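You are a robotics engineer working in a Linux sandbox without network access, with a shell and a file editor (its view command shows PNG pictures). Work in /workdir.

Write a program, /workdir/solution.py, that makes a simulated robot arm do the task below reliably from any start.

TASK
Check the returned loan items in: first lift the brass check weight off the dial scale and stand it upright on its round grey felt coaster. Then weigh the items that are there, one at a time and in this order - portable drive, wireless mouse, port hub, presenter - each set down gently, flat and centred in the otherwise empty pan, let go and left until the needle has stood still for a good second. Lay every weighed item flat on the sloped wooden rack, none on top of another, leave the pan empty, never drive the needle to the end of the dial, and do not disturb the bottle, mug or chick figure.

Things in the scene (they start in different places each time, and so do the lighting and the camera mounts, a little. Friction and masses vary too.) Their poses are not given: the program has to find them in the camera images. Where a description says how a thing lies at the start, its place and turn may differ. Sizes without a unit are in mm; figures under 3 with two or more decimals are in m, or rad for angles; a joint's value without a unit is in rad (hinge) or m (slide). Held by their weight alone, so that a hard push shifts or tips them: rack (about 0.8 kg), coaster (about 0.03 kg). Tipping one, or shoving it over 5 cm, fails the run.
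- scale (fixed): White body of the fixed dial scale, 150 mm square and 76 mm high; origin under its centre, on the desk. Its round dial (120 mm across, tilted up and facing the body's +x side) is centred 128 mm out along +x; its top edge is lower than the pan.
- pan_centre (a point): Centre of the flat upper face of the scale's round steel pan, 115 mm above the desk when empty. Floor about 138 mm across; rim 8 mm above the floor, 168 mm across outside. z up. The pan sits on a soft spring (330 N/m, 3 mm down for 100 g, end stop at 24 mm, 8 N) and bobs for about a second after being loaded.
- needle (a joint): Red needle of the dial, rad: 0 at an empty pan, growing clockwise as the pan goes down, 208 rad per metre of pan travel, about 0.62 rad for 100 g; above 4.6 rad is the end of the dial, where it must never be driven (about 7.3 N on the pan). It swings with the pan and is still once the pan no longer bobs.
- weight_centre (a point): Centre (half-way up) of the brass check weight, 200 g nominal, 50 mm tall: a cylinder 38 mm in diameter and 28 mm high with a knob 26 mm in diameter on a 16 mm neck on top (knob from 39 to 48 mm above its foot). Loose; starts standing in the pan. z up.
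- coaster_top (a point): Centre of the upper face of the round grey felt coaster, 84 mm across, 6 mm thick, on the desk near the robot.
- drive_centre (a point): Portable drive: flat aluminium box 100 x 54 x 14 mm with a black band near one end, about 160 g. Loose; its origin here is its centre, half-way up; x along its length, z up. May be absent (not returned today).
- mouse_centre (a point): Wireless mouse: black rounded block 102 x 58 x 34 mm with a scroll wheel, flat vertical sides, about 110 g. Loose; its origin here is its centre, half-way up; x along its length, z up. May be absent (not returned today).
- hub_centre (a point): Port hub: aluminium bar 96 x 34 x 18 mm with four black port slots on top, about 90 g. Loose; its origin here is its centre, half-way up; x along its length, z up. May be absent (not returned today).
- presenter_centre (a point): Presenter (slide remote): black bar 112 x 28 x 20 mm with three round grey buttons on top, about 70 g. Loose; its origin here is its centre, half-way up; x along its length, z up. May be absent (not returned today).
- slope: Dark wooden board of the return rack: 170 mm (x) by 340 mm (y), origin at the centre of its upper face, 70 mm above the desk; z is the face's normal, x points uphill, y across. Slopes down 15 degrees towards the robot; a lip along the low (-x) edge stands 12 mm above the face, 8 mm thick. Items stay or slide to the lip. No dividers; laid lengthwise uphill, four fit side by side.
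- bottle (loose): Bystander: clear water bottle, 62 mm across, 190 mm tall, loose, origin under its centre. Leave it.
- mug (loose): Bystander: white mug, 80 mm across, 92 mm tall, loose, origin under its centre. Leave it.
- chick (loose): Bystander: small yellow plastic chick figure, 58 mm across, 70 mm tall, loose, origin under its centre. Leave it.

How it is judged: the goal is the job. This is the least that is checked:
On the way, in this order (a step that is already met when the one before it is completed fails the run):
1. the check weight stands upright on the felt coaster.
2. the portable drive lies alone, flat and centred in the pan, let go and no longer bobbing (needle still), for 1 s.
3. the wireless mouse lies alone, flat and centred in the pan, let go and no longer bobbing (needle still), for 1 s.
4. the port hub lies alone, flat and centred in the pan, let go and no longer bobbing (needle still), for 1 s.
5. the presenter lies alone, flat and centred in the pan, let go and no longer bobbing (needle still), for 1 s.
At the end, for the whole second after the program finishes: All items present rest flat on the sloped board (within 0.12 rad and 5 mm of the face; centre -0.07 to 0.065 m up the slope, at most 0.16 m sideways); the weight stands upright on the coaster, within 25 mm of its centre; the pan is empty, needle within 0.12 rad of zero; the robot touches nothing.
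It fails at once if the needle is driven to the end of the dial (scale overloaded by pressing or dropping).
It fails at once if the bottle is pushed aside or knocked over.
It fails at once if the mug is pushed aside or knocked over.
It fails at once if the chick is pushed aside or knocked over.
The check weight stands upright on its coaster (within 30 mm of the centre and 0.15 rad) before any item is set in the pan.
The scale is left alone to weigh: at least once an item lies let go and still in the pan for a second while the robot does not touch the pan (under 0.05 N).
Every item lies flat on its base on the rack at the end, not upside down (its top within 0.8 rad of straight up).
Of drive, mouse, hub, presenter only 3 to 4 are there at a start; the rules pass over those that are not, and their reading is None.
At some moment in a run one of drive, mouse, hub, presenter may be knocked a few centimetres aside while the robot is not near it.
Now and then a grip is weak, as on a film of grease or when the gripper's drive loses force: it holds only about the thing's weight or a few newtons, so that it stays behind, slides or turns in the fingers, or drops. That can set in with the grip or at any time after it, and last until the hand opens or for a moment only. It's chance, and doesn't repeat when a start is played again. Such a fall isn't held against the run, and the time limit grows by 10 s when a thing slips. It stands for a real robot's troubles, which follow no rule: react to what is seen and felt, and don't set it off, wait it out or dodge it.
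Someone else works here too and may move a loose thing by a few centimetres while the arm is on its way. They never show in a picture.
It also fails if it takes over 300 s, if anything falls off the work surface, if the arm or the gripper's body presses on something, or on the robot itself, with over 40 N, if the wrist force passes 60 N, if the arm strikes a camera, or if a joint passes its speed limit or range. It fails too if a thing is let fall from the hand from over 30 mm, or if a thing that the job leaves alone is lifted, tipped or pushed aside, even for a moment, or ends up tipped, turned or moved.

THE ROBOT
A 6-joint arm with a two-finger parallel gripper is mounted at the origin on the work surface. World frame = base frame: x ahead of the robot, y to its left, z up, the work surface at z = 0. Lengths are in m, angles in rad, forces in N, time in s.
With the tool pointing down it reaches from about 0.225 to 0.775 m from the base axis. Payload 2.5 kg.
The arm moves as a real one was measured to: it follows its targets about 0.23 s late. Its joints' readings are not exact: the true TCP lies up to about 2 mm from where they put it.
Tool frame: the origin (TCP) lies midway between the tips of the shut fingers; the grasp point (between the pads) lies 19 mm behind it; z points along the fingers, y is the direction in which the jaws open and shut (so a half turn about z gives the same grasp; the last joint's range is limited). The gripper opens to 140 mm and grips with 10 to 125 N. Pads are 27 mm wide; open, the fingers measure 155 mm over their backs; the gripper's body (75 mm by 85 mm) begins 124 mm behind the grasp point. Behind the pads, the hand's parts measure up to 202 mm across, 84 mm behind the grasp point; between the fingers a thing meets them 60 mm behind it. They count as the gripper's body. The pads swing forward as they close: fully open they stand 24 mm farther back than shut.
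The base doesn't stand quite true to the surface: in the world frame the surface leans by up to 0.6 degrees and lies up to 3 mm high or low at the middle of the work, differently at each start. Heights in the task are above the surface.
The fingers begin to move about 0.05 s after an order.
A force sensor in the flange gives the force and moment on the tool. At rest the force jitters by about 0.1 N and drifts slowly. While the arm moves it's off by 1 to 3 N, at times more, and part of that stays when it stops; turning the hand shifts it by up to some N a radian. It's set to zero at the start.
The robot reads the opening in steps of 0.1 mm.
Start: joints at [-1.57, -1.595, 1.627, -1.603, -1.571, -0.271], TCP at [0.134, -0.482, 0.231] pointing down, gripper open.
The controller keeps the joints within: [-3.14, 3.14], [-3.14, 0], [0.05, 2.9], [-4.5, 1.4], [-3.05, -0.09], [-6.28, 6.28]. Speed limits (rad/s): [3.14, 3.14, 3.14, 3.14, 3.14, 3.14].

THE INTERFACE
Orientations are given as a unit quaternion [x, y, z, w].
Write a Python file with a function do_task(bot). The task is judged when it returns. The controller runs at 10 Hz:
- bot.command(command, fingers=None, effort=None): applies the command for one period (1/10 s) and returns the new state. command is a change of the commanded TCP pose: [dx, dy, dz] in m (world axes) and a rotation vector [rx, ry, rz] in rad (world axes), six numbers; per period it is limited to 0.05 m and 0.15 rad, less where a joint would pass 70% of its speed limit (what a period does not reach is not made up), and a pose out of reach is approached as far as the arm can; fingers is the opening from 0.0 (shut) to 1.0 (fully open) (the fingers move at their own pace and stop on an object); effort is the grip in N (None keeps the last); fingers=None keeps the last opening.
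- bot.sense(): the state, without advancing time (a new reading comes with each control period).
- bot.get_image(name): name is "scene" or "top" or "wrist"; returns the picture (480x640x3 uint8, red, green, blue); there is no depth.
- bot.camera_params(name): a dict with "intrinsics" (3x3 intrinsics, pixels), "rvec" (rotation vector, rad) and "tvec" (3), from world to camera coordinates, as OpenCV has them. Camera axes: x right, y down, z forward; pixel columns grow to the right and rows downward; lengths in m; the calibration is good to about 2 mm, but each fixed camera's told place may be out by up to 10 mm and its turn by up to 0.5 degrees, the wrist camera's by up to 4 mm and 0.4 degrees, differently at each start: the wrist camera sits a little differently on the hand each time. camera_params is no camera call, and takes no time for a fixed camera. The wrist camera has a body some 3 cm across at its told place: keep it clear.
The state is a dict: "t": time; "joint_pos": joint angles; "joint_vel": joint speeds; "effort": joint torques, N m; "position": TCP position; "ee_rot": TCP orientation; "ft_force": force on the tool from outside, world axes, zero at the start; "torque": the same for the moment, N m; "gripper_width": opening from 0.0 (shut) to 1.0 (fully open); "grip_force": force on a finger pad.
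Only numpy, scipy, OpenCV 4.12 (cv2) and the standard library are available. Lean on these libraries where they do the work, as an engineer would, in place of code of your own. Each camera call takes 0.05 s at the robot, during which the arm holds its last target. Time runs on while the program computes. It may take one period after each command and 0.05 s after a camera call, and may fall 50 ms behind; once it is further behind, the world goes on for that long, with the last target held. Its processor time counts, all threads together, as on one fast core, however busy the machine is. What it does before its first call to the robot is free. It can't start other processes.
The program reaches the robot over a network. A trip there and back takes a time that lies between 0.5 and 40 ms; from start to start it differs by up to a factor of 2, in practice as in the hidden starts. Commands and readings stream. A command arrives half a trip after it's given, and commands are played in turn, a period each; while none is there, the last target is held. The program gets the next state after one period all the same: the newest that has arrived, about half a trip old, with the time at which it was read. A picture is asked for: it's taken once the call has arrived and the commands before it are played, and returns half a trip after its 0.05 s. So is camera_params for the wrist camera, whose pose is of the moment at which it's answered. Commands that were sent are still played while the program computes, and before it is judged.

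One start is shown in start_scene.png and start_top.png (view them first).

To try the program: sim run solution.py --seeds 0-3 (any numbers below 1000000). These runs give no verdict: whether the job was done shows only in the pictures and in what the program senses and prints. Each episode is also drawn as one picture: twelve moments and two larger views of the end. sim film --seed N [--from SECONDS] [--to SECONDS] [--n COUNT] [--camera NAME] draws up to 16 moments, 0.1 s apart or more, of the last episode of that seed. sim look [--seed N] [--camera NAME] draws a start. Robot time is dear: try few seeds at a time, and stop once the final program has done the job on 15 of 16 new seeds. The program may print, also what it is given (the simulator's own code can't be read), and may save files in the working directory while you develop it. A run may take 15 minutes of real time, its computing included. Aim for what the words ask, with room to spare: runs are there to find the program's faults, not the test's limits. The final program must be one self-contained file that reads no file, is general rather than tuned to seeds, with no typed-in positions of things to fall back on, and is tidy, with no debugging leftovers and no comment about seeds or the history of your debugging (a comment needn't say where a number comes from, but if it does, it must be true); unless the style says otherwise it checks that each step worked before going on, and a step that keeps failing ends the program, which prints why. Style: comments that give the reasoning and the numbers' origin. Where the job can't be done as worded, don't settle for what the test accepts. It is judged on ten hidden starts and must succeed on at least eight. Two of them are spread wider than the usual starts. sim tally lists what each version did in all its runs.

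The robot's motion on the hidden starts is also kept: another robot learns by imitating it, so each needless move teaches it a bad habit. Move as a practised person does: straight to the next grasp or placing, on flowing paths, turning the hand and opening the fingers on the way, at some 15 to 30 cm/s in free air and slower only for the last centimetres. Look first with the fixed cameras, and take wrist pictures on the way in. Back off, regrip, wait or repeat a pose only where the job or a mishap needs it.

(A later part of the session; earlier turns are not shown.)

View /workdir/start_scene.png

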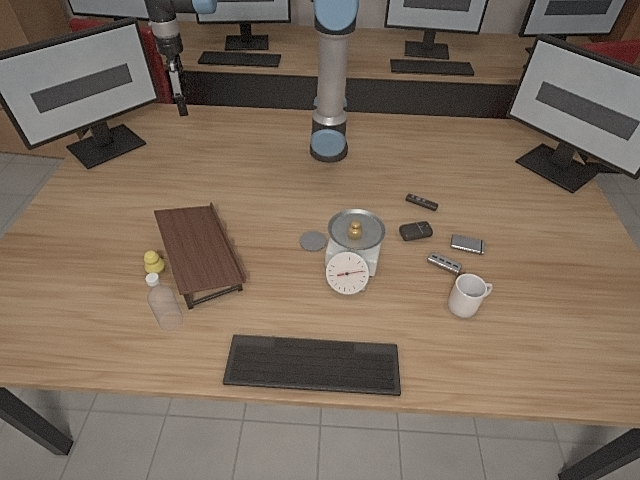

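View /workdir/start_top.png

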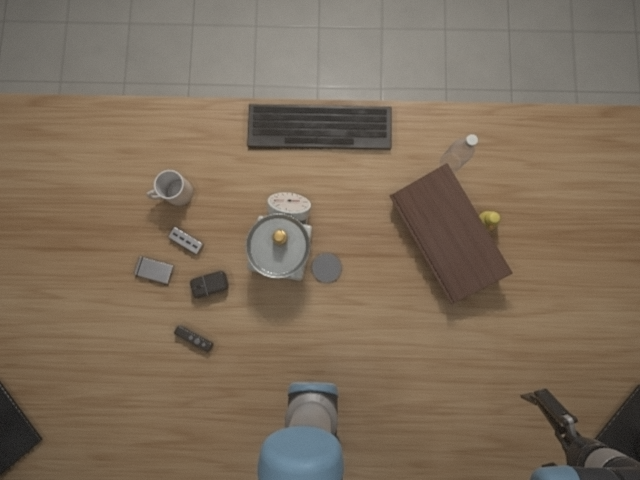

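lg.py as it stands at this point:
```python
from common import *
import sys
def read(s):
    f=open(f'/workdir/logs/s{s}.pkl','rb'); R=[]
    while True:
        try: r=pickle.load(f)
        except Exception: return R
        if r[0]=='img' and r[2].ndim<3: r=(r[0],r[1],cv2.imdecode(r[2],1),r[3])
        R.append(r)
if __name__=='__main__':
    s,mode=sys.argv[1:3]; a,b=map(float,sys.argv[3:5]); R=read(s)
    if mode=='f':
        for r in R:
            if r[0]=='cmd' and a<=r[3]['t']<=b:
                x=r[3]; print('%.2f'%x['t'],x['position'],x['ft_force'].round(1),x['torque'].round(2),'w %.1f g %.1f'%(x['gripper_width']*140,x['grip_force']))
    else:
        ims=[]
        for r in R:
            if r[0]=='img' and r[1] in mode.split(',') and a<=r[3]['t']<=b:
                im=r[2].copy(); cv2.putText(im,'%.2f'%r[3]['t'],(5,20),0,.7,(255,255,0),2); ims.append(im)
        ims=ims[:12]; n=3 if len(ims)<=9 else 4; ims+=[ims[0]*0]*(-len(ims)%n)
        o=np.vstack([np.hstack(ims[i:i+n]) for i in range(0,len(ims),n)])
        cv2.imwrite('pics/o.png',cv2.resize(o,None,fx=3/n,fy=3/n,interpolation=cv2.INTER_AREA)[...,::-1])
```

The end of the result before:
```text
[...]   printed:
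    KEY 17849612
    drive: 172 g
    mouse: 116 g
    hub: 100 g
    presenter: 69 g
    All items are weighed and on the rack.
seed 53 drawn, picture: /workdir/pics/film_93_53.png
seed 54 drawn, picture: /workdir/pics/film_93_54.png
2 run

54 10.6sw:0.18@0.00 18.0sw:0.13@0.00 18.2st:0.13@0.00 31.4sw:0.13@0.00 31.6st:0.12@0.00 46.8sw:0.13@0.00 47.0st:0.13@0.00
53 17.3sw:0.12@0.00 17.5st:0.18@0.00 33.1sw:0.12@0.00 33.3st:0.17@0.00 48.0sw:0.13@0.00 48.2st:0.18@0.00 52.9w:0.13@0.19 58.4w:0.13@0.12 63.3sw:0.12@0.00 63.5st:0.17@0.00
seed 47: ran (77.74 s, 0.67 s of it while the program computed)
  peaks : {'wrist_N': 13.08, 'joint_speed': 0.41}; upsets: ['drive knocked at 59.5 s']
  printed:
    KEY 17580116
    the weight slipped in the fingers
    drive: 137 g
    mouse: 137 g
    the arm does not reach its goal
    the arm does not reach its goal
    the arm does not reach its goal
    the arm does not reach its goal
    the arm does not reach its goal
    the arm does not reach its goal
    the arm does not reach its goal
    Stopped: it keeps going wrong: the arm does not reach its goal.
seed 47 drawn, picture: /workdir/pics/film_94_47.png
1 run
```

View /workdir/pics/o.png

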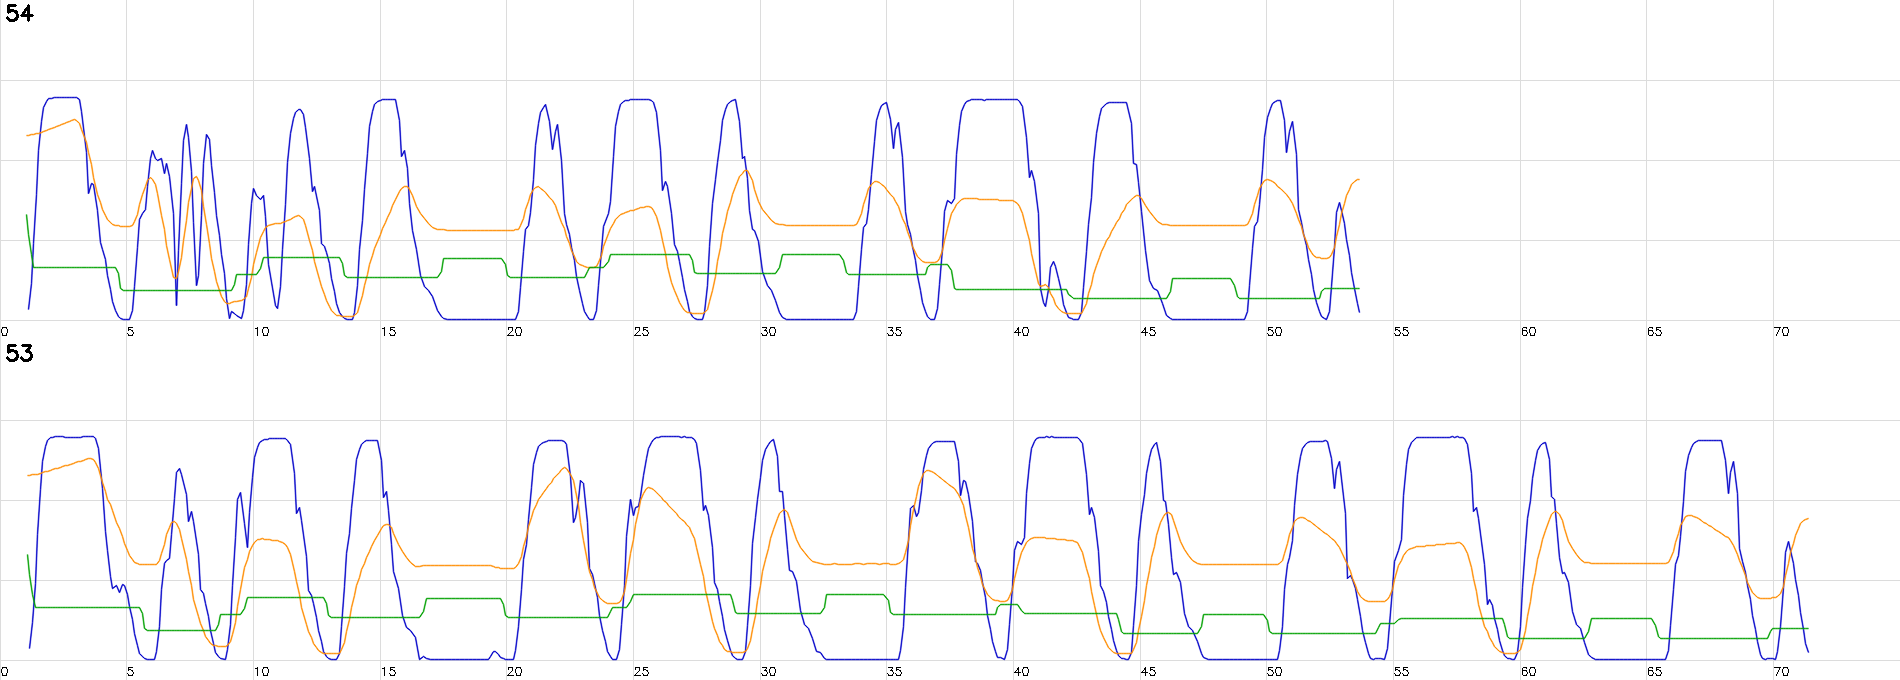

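```bash
cd /workdir && sed -n 14,40p logs/s54.txt | cut -c1-150; python3 lg.py 54 f 8.4 9.4; grep -A8 "40\...\ " logs/s54.txt | head -14 | cut -c1-150; echo; grep -v needle logs/s47.txt | cut -c1-150 | awk '$1>4 && $1<17 || $1>42 && $1<60'
```

View /workdir/pics/film_94_47.png

```text
  3.76 aim 0.0521 [-0.0029 -0.0018 -0.0002] 0.0000 0.0445 None
  4.96 grip weight 0.0368 12.4179 [ 0.5187 -0.0583  0.1173]
  5.03 coaster [0.5173 0.0651 0.0001] 0.2383 0.0000
  5.03 route 0.0300 0.0700 0.1600 0.0660
  6.38 coaster [0.5093 0.0611 0.0001] 0.3743 0.0000
  6.38 aim 0.1155 [0. 0. 0.] 0.0000 0.0225 None
  6.75 coaster [0.5071 0.0526 0.001 ] 0.4625 0.9645
  6.75 aim 0.0498 [-0.016 -0.02   0.   ] -0.1309 0.0132 None
  6.75 route 0.0120 0.0200 0.2150 0.1380
  8.85 CONTACT 0.0080 [-1.9729 -1.6241  7.3192]
  9.42 zero -0.0033
  9.42 route 0.0580 0.0980 0.1400 0.0320
 10.28 coaster [0.507  0.0544 0.0033] 0.5424 0.9559
 10.28 weight  [(np.float64(0.52), 'base')] [0.0013 0.0081]
 10.28 PRINT the weight is not standing on its coaster
 10.71 lost weight  desk coaster base [0.5093 0.0533 0.0001] 1.1304
 10.71 lost weight  desk coaster side [0.5052 0.0548 0.0001] 0.8320
 10.71 lost weight  rack coaster base [ 0.5156  0.0563 -0.0485] 0.9223
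 10.77 lost weight  rack coaster side [ 0.5115  0.0573 -0.0485] 0.8645
 10.77 found weight coaster base [0.5093 0.0533 0.0061] 1.1704
 10.77 route 0.0000 0.0000 0.1400 0.0320
 12.23 see drive desk  [-0.0011  0.0065] -0.0055 0.9833 0.9583
 12.23 height drive 0.0039 0.0001
 12.23 aim 0.1010 [0.0057 0.0033 0.0021] -0.0055 0.0583 (0, np.float64(0.0), 0.012)
 12.50 see drive desk  [ 0.0018 -0.001 ] 0.0074 1.0000 1.0000
 12.50 height drive 0.0022 0.0022
 12.50 aim 0.0590 [-0.0003 -0.002  -0.    ] 0.0074 0.0586 (0, np.float64(0.0), 0.012)
8.45 [0.5078 0.055  0.061 ] [-2.  -0.4 -1.8] [0.05 0.04 0.06] w 36.5 g 12.5
8.55 [0.5076 0.0551 0.0479] [-1.   0.2 -1.8] [0.05 0.02 0.04] w 36.5 g 12.5
8.65 [0.5074 0.0551 0.0374] [-1.4  0.7 -2. ] [0.06 0.03 0.06] w 36.5 g 12.5
8.75 [0.5072 0.0551 0.0292] [-1.7 -0.5 -2.2] [0.04 0.04 0.06] w 36.5 g 12.5
8.85 [0.5073 0.055  0.0234] [-2.  -1.6  7.3] [-0.55  0.48  0.06] w 36.5 g 13.2
8.95 [0.5084 0.0549 0.021 ] [-5.7  1.1 27.5] [0.18 1.85 0.01] w 36.7 g 15.0
9.05 [0.5083 0.0549 0.0212] [-1.1 -0.5 11.1] [-0.27  0.01  0.05] w 36.5 g 13.9
9.15 [0.5076 0.0549 0.0221] [-1.   0.4  1.1] [ 0.02 -0.1   0.04] w 36.5 g 13.2
9.25 [0.5073 0.055  0.0229] [-0.3  0.3  0.9] [0.05 0.03 0.03] w 44.4 g 0.0
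9.35 [0.5073 0.055  0.0235] [-0.6  0.   0.1] [0.02 0.02 0.03] w 56.7 g 0.0
 40.52 aim 0.1100 [0. 0. 0.] 0.0000 0.0087 (0, np.float64(0.016), 0.005)
 40.88 see presenter desk  [ 0.0024 -0.0047] -0.0063 0.7417 0.5833
 40.88 aim 0.0508 [ 0.002 -0.007  0.   ] -0.0063 0.0070 (0, np.float64(0.024), 0.005)
 40.88 route 0.0000 0.0000 0.0430 0.0380
 42.48 grip presenter 0.0275 11.0025 [0.561  0.4053 0.0076]
 42.48 route 0.0200 0.0600 0.0500 0.0250
 44.65 hold presenter [(0.59, 0, np.float64(0.0))]
 44.65 aim 0.0900 [0. 0. 0.] 0.0000 0.0150 None
 45.12 needle 0.0037 0.0308 0.0167 -1.0068
 45.28 needle 0.0039 0.0217 0.0107 -1.0769
 45.45 needle 0.0039 0.0142 0.0047 -0.5707
 45.61 needle 0.0040 0.0081 -0.0013 -0.4771

  4.18 pan [0.5397 0.0895 0.1057] 0.6935 0.6686
  4.18 height pan -0.0033 -0.0004
  4.18 weight  [(np.float64(0.89), 'base')] [-0.0011 -0.002 ]
  4.18 aim 0.0519 [-0.002  -0.0029 -0.0013] 0.0000 0.0445 None
  5.38 grip weight 0.0370 12.2258 [0.5507 0.1027 0.1155]
  5.44 coaster [ 0.5649 -0.0733 -0.0015] 0.2375 0.0000
  5.44 route 0.0300 0.0700 0.1200 0.0420
  6.34 STAGED DROP ('weight', False) [0.5432 0.0521 0.1648]
  6.74 PRINT the weight slipped in the fingers
  7.56 lost weight  pan pan base [0.5356 0.041  0.1103] 0.6413
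  7.56 lost weight  pan pan side [0.527  0.0453 0.1103] 0.7835
  7.56 found weight pan side [0.527  0.0453 0.1074] 0.7835
  7.56 route 0.0000 0.0000 0.1400 0.0560
  8.52 pan [0.5386 0.0736 0.1109] 0.3522 0.1847
  8.52 weight  [(np.float64(0.83), 'base'), (np.float64(0.87), 'side')] [0.0064 0.0183]
  8.52 aim 0.1120 [0.0063 0.0222 0.    ] -1.3090 0.0463 (0, np.float64(0.0), 0.012)
  8.52 route 0.0000 0.0000 0.0946 0.0560
  9.68 pan [0.5403 0.0899 0.1064] 0.5558 0.6037
  9.68 height pan -0.0027 -0.0017
  9.68 weight  [(np.float64(0.71), 'base'), (np.float64(0.84), 'side')] [ 0.0008 -0.0021]
  9.68 aim 0.0692 [ 0.0013  0.0009 -0.0003] 0.0000 0.0463 (0, np.float64(0.0), 0.012)
 11.07 grip weight 0.0368 11.9910 [0.5347 0.0684 0.1169]
 11.07 route 0.0420 0.0900 0.0900 0.0420
 13.88 route 0.0460 0.0860 0.0798 0.0580
 42.54 hold mouse [(0.75, 0, np.float64(-0.002))]
 42.54 aim 0.1039 [0. 0. 0.] 0.0000 0.0150 None
 44.15 touch mouse 0.0002
 44.96 see mouse pan  [ 0.0002 -0.0003] 0.0045 0.8981 1.0000
 45.18 rack fixed [-0.0023  0.0053] -0.0215 0.8233 0.9941
 45.18 see drive rack fixed [ 0.001  -0.0041] 0.0120 0.9444 1.0000
 46.68 weigh mouse [0.8588 0.849  0.8499 0.8505 0.8497 0.8477 0.8479 0.8498 0.8472 0.8492 0.8511]
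 46.68 PRINT mouse: 137 g
 47.08 grip mouse 0.0574 15.1108 [0.5403 0.0899 0.1164]
 47.08 route 0.0300 0.0700 0.0700 0.0250
 48.75 see drive rack  [ 0.004  -0.0067] 0.0180 0.4561 0.9167
 48.75 aim 0.1498 [-0.0042 -0.0027  0.    ] 0.0000 0.0109 -0.0160
 49.12 hold mouse [(0.78, 0, np.float64(-0.002))]
 49.12 rack  [-0.0008 -0.    ] -0.0199 0.7390 0.8963
 49.12 see drive rack  [-0.0003  0.0035] 0.0082 0.5387 0.4583
 49.12 aim 0.0781 [-0.0002  0.0012  0.    ] -0.0199 0.0144 -0.0160
 50.38 see presenter desk fixed [0.0003 0.0004] 0.0052 0.9864 1.0000
 50.38 route 0.0420 0.0820 0.1600 0.0500
 51.15 see mouse rack  [-0.005   0.0022] 0.0020 0.8404 1.0000
 53.22 see presenter desk  [0.0004 0.0028] 0.0072 1.0000 1.0000
 53.22 aim 0.1135 [-0.0008  0.0027 -0.    ] 0.0072 0.0198 (0, np.float64(0.0), 0.012)
 53.68 see presenter desk  [-0.0005 -0.0027] -0.0003 0.6167 0.5000
 53.68 aim 0.0663 [ 0.0007 -0.0026  0.    ] -0.0003 0.0171 (0, np.float64(0.0), 0.012)
 55.68 PRINT the arm does not reach its goal
 55.98 route 0.0240 0.0400 0.0430 0.0380
 56.14 see presenter desk  [-0.0006 -0.0009] 0.0088 0.6134 0.5417
 56.14 aim 0.0611 [-0.0001 -0.0011 -0.    ] 0.0088 0.0161 (0, np.float64(0.0), 0.012)
 59.14 PRINT the arm does not reach its goal
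 59.44 route 0.0240 0.0400 0.0430 0.0380
 59.60 see presenter desk  [-0.0001  0.0003] -0.0071 0.6484 0.5417
 59.60 aim 0.0639 [-0.0002  0.0003  0.    ] -0.0071 0.0163 (0, np.float64(0.0), 0.012)
grep: warning: stray \ before white space
```

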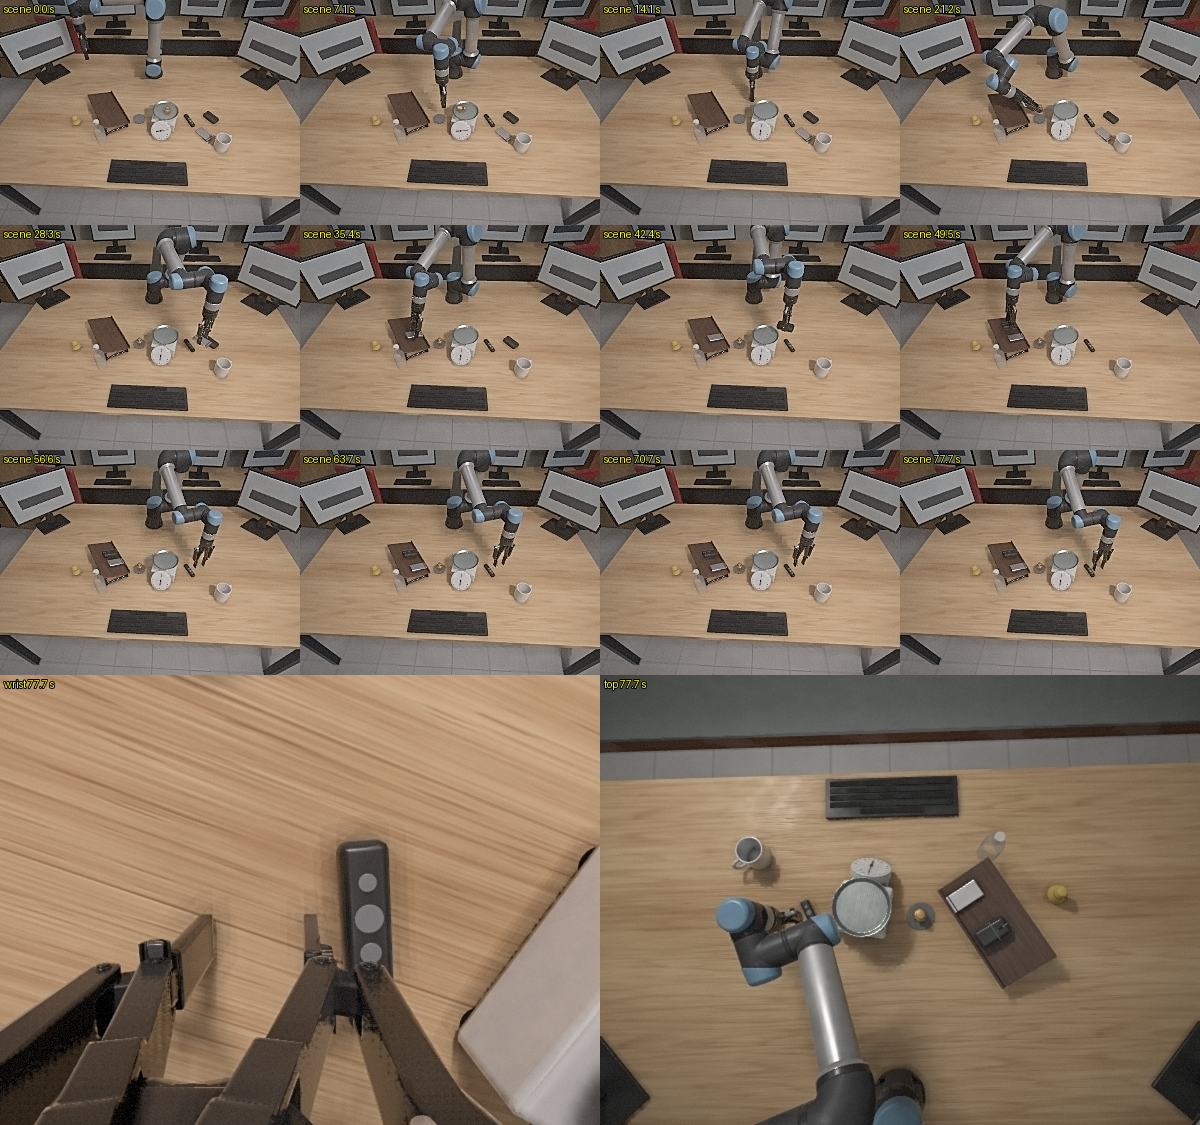

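```bash
cd /workdir && python3 - <<'E'
from lg import *
C=[r for r in read(47) if r[0]=='cmd']
for r in C[::12]:
    c=r[3]
    if c['t']<58: print('%.1f'%c['t'],np.round(c['joint_pos'],2),c['position'].round(3))
for r in C:
    c=r[3]
    if 52.5<c['t']<56: print('%.1f'%c['t'],np.round(c['joint_pos'],2),c['position'].round(3),np.round(r[1],3))
for s in (20,21,22,23,24,25,26,27,28,29,30,31,40,41,48,53,54,68):
    q=np.array([r[3]['joint_pos'] for r in read(s) if r[0]=='cmd']); print(s,q.min(0).round(2),q.max(0).round(2))
E
```

```text
0.9 [-1.57 -1.59  1.63 -1.6  -1.57 -0.27] [ 0.134 -0.482  0.231]
2.1 [-1.15 -1.85  1.82 -1.54 -1.57  0.15] [ 0.276 -0.287  0.24 ]
3.3 [-0.33 -1.67  1.64 -1.55 -1.57  0.97] [ 0.469 -0.017  0.252]
4.6 [-0.06 -1.41  1.69 -1.85 -1.57  1.24] [0.552 0.104 0.129]
5.8 [-0.06 -1.41  1.69 -1.85 -1.57  1.24] [0.551 0.103 0.13 ]
7.0 [-0.34 -1.49  1.78 -1.86 -1.57  0.96] [ 0.526 -0.046  0.13 ]
8.4 [-0.28 -1.52  1.68 -1.73 -1.57  0.69] [ 0.527 -0.011  0.18 ]
9.6 [-0.13 -1.5   1.63 -1.7  -1.57  1.29] [0.533 0.064 0.191]
10.9 [-0.12 -1.45  1.77 -1.89 -1.57  1.45] [0.535 0.068 0.117]
12.1 [-0.17 -1.61  1.79 -1.75 -1.57  1.4 ] [0.486 0.052 0.174]
13.3 [-0.42 -1.9   2.43 -2.1  -1.57  1.15] [0.33  0.    0.023]
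14.5 [-0.41 -1.93  2.37 -2.   -1.58  1.13] [ 0.33  -0.     0.049]
15.7 [-0.13 -1.6   2.02 -1.65 -1.84  0.36] [ 0.33  -0.001  0.083]
16.9 [ 0.17 -1.54  2.07 -1.67 -2.19 -0.53] [ 0.33  -0.009  0.093]
18.3 [ 0.27 -1.52  2.36 -2.15 -2.32 -1.19] [ 0.329 -0.012  0.024]
19.5 [ 0.26 -1.56  2.34 -2.11 -2.31 -1.22] [ 0.332 -0.013  0.041]
20.8 [-0.54 -1.43  1.77 -1.62 -1.41 -2.41] [ 0.463 -0.057  0.1  ]
22.1 [-0.65 -0.95  1.43 -1.33 -1.21 -2.75] [ 0.521 -0.078  0.02 ]
23.3 [-0.65 -1.    1.36 -1.22 -1.21 -2.75] [ 0.521 -0.078  0.071]
24.6 [-0.18 -1.07  1.14 -1.21 -1.3  -3.03] [0.579 0.125 0.168]
25.8 [ 0.3  -0.99  1.25 -1.82 -1.56 -3.52] [0.638 0.336 0.075]
27.1 [ 0.3  -0.94  1.37 -2.   -1.57 -3.53] [ 0.635  0.337 -0.   ]
28.3 [ 0.26 -1.11  1.24 -1.7  -1.57 -3.69] [0.622 0.301 0.151]
29.8 [-0.08 -1.44  1.74 -1.87 -1.57 -4.62] [0.54  0.09  0.124]
31.8 [-0.08 -1.43  1.76 -1.91 -1.57 -4.62] [0.54 0.09 0.11]
33.4 [-0.08 -1.43  1.76 -1.9  -1.57 -4.62] [0.54  0.09  0.112]
34.7 [-0.37 -1.51  1.78 -1.97 -1.69 -5.37] [ 0.542 -0.111  0.152]
36.0 [-0.59 -1.41  1.96 -2.36 -1.68 -5.88] [ 0.536 -0.242  0.068]
37.3 [-0.46 -1.52  1.92 -2.17 -1.71 -5.68] [ 0.533 -0.167  0.125]
38.5 [ 0.11 -1.45  1.72 -1.84 -1.67 -4.26] [0.516 0.158 0.138]
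39.8 [ 0.47 -1.15  1.59 -2.01 -1.57 -3.39] [0.5   0.401 0.042]
41.0 [ 0.46 -1.12  1.65 -2.1  -1.57 -3.38] [0.498 0.4   0.004]
42.2 [ 0.24 -1.37  1.6  -1.79 -1.57 -3.94] [0.518 0.265 0.149]
43.6 [-0.08 -1.44  1.73 -1.86 -1.57 -4.64] [0.54  0.09  0.129]
45.6 [-0.08 -1.43  1.75 -1.89 -1.57 -4.64] [0.54  0.09  0.116]
47.3 [-0.08 -1.43  1.75 -1.89 -1.57 -4.64] [0.54  0.09  0.118]
48.5 [-0.39 -1.59  1.82 -1.9  -1.66 -5.3 ] [ 0.506 -0.095  0.164]
49.8 [-0.76 -1.54  2.08 -2.36 -1.64 -6.02] [ 0.463 -0.285  0.08 ]
51.1 [-0.73 -1.61  2.   -2.21 -1.65 -6.  ] [ 0.466 -0.269  0.133]
52.4 [-0.18 -1.64  1.89 -1.94 -1.63 -6.23] [0.502 0.027 0.159]
53.6 [ 0.35 -1.23  1.68 -2.02 -1.62 -6.28] [0.519 0.312 0.047]
54.9 [ 0.35 -1.18  1.74 -2.13 -1.63 -6.28] [0.518 0.313 0.003]
56.1 [ 0.35 -1.2   1.77 -2.14 -1.62 -6.28] [0.507 0.313 0.003]
57.3 [ 0.35 -1.23  1.75 -2.1  -1.62 -6.28] [0.506 0.309 0.022]
52.5 [-0.05 -1.58  1.82 -1.89 -1.62 -6.27] [0.509 0.092 0.16 ] [ 0.003  0.027 -0.001  0.005  0.015  0.08 ]
52.6 [ 0.02 -1.55  1.78 -1.87 -1.63 -6.28] [0.512 0.127 0.16 ] [ 0.003  0.027 -0.004  0.004  0.014  0.073]
52.8 [ 0.09 -1.51  1.74 -1.85 -1.63 -6.28] [0.514 0.161 0.159] [ 0.003  0.026 -0.008  0.004  0.012  0.064]
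52.9 [ 0.15 -1.46  1.7  -1.84 -1.63 -6.28] [0.516 0.195 0.155] [ 0.003  0.023 -0.013  0.003  0.01   0.052]
53.0 [ 0.21 -1.42  1.66 -1.84 -1.63 -6.28] [0.518 0.226 0.148] [ 0.002  0.017 -0.017  0.002  0.007  0.038]
53.0 [ 0.25 -1.38  1.64 -1.85 -1.63 -6.28] [0.519 0.253 0.137] [ 0.001  0.012 -0.021  0.002  0.005  0.028]
53.2 [ 0.31 -1.32  1.63 -1.89 -1.62 -6.28] [0.52  0.286 0.112] [ 0.001  0.006 -0.024  0.001  0.003  0.017]
53.3 [ 0.32 -1.29  1.64 -1.92 -1.62 -6.28] [0.52  0.297 0.096] [ 0.     0.002 -0.019  0.     0.001  0.006]
53.4 [ 0.34 -1.27  1.65 -1.95 -1.62 -6.28] [0.52  0.305 0.079] [-0.     0.001 -0.014  0.     0.     0.003]
53.5 [ 0.34 -1.25  1.67 -1.99 -1.62 -6.28] [0.519 0.309 0.062] [-0.     0.001 -0.011  0.     0.     0.002]
53.6 [ 0.35 -1.23  1.68 -2.02 -1.62 -6.28] [0.519 0.312 0.047] [-0.     0.    -0.009 -0.     0.     0.001]
53.8 [ 0.35 -1.21  1.71 -2.07 -1.62 -6.28] [0.518 0.314 0.029] [ 0.    -0.001 -0.007  0.     0.    -0.   ]
53.9 [ 0.35 -1.2   1.71 -2.09 -1.62 -6.28] [0.518 0.314 0.021] [ 0.    -0.001 -0.005 -0.     0.    -0.   ]
54.0 [ 0.35 -1.19  1.72 -2.1  -1.62 -6.28] [0.518 0.314 0.015] [ 0.     0.    -0.002  0.     0.     0.   ]
54.1 [ 0.35 -1.18  1.73 -2.11 -1.63 -6.28] [0.518 0.314 0.01 ] [ 0.     0.    -0.002  0.     0.     0.   ]
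54.2 [ 0.35 -1.18  1.73 -2.12 -1.63 -6.28] [0.518 0.314 0.007] [ 0.  0.  0. -0.  0.  0.]
54.3 [ 0.35 -1.18  1.74 -2.13 -1.63 -6.28] [0.518 0.313 0.005] [0. 0. 0. 0. 0. 0.]
54.4 [ 0.35 -1.18  1.74 -2.13 -1.63 -6.28] [0.518 0.313 0.004] [0. 0. 0. 0. 0. 0.]
54.5 [ 0.35 -1.18  1.74 -2.13 -1.63 -6.28] [0.518 0.313 0.003] [0. 0. 0. 0. 0. 0.]
54.6 [ 0.35 -1.18  1.74 -2.13 -1.63 -6.28] [0.518 0.313 0.003] [0. 0. 0. 0. 0. 0.]
54.7 [ 0.35 -1.18  1.74 -2.13 -1.63 -6.28] [0.518 0.313 0.003] [0. 0. 0. 0. 0. 0.]
54.8 [ 0.35 -1.18  1.74 -2.13 -1.63 -6.28] [0.518 0.313 0.003] [0. 0. 0. 0. 0. 0.]
54.9 [ 0.35 -1.18  1.74 -2.13 -1.63 -6.28] [0.518 0.313 0.003] [0. 0. 0. 0. 0. 0.]
55.0 [ 0.35 -1.18  1.74 -2.13 -1.63 -6.28] [0.518 0.313 0.003] [ 0.008 -0.058 -0.     0.051  0.019  0.088]
55.1 [ 0.35 -1.18  1.75 -2.13 -1.62 -6.28] [0.515 0.313 0.003] [0. 0. 0. 0. 0. 0.]
55.2 [ 0.35 -1.19  1.76 -2.14 -1.62 -6.28] [0.511 0.313 0.003] [0. 0. 0. 0. 0. 0.]
55.3 [ 0.35 -1.19  1.76 -2.14 -1.62 -6.28] [0.509 0.313 0.003] [0. 0. 0. 0. 0. 0.]
55.4 [ 0.35 -1.19  1.77 -2.14 -1.62 -6.28] [0.508 0.313 0.003] [0. 0. 0. 0. 0. 0.]
55.5 [ 0.35 -1.2   1.77 -2.14 -1.62 -6.28] [0.508 0.313 0.003] [0. 0. 0. 0. 0. 0.]
55.6 [ 0.35 -1.2   1.77 -2.14 -1.62 -6.28] [0.507 0.313 0.003] [0. 0. 0. 0. 0. 0.]
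55.7 [ 0.35 -1.2   1.77 -2.14 -1.62 -6.28] [0.507 0.313 0.003] [0. 0. 0. 0. 0. 0.]
55.8 [ 0.35 -1.2   1.77 -2.14 -1.62 -6.28] [0.507 0.313 0.003] [0. 0. 0. 0. 0. 0.]
55.9 [ 0.35 -1.2   1.77 -2.14 -1.62 -6.28] [0.507 0.313 0.003] [0. 0. 0. 0. 0. 0.]
56.0 [ 0.35 -1.2   1.77 -2.14 -1.62 -6.28] [0.507 0.313 0.003] [0. 0. 0. 0. 0. 0.]
20 [-1.57 -1.77  1.39 -2.33 -1.72 -0.27] [ 0.54 -1.01  2.09 -1.55 -1.57  2.5 ]
21 [-1.57 -1.75  1.34 -2.37 -1.66 -0.27] [ 0.57 -1.    2.23 -1.55 -1.55  1.1 ]
22 [-1.57 -2.01  1.5  -2.4  -1.68 -0.27] [ 0.6  -1.22  2.22 -1.55 -1.57  1.25]
23 [-1.57 -1.82  1.44 -2.39 -1.76 -0.27] [ 0.66 -1.07  2.23 -1.55 -1.57  2.95]
24 [-1.57 -1.82  1.27 -2.4  -1.7  -0.27] [ 0.57 -0.98  2.23 -1.54 -1.57  1.84]
25 [-1.57 -1.79  1.42 -2.39 -1.72 -0.27] [ 0.59 -1.02  2.02 -1.54 -1.57  2.44]
26 [-1.57 -1.91  1.38 -2.37 -1.76 -0.27] [ 0.66 -1.    2.22 -1.5  -1.57  3.27]
27 [-1.57 -2.11  1.31 -2.33 -1.76 -0.27] [ 0.63 -0.97  2.46 -1.53 -1.57  2.89]
28 [-1.57 -1.84  1.37 -2.36 -1.68 -0.27] [ 0.59 -0.99  2.24 -1.54 -1.57  1.34]
29 [-1.57 -1.75  1.41 -2.3  -1.73 -0.27] [ 0.52 -1.06  2.14 -1.55 -1.57  2.89]
30 [-1.57 -1.84  1.52 -2.33 -1.74 -0.27] [ 0.58 -1.17  2.23 -1.53 -1.57  1.87]
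31 [-1.57 -1.95  1.39 -2.36 -1.75 -0.27] [ 0.65 -1.03  2.35 -1.54 -1.57  2.83]
40 [-1.57 -1.95  1.23 -2.38 -1.71 -0.27] [ 0.31 -0.96  2.23 -1.51 -1.53  2.32]
41 [-1.57 -1.89  1.4  -2.39 -1.69 -0.27] [ 0.65 -1.01  2.22 -1.54 -1.54  1.83]
48 [-1.57 -1.87  1.3  -2.4  -1.71 -0.27] [ 0.6  -0.96  2.34 -1.53 -1.53  2.44]
53 [-1.57 -1.91  1.25 -2.34 -1.72 -0.27] [ 0.65 -0.97  2.24 -1.51 -1.57  2.67]
54 [-1.57 -1.77  1.36 -2.36 -1.73 -0.27] [ 0.5  -1.01  2.   -1.55 -1.57  2.47]
68 [-1.57 -1.92  1.38 -2.4  -1.72 -0.56] [ 0.49 -1.    2.22 -1.55 -1.48  3.13]
```

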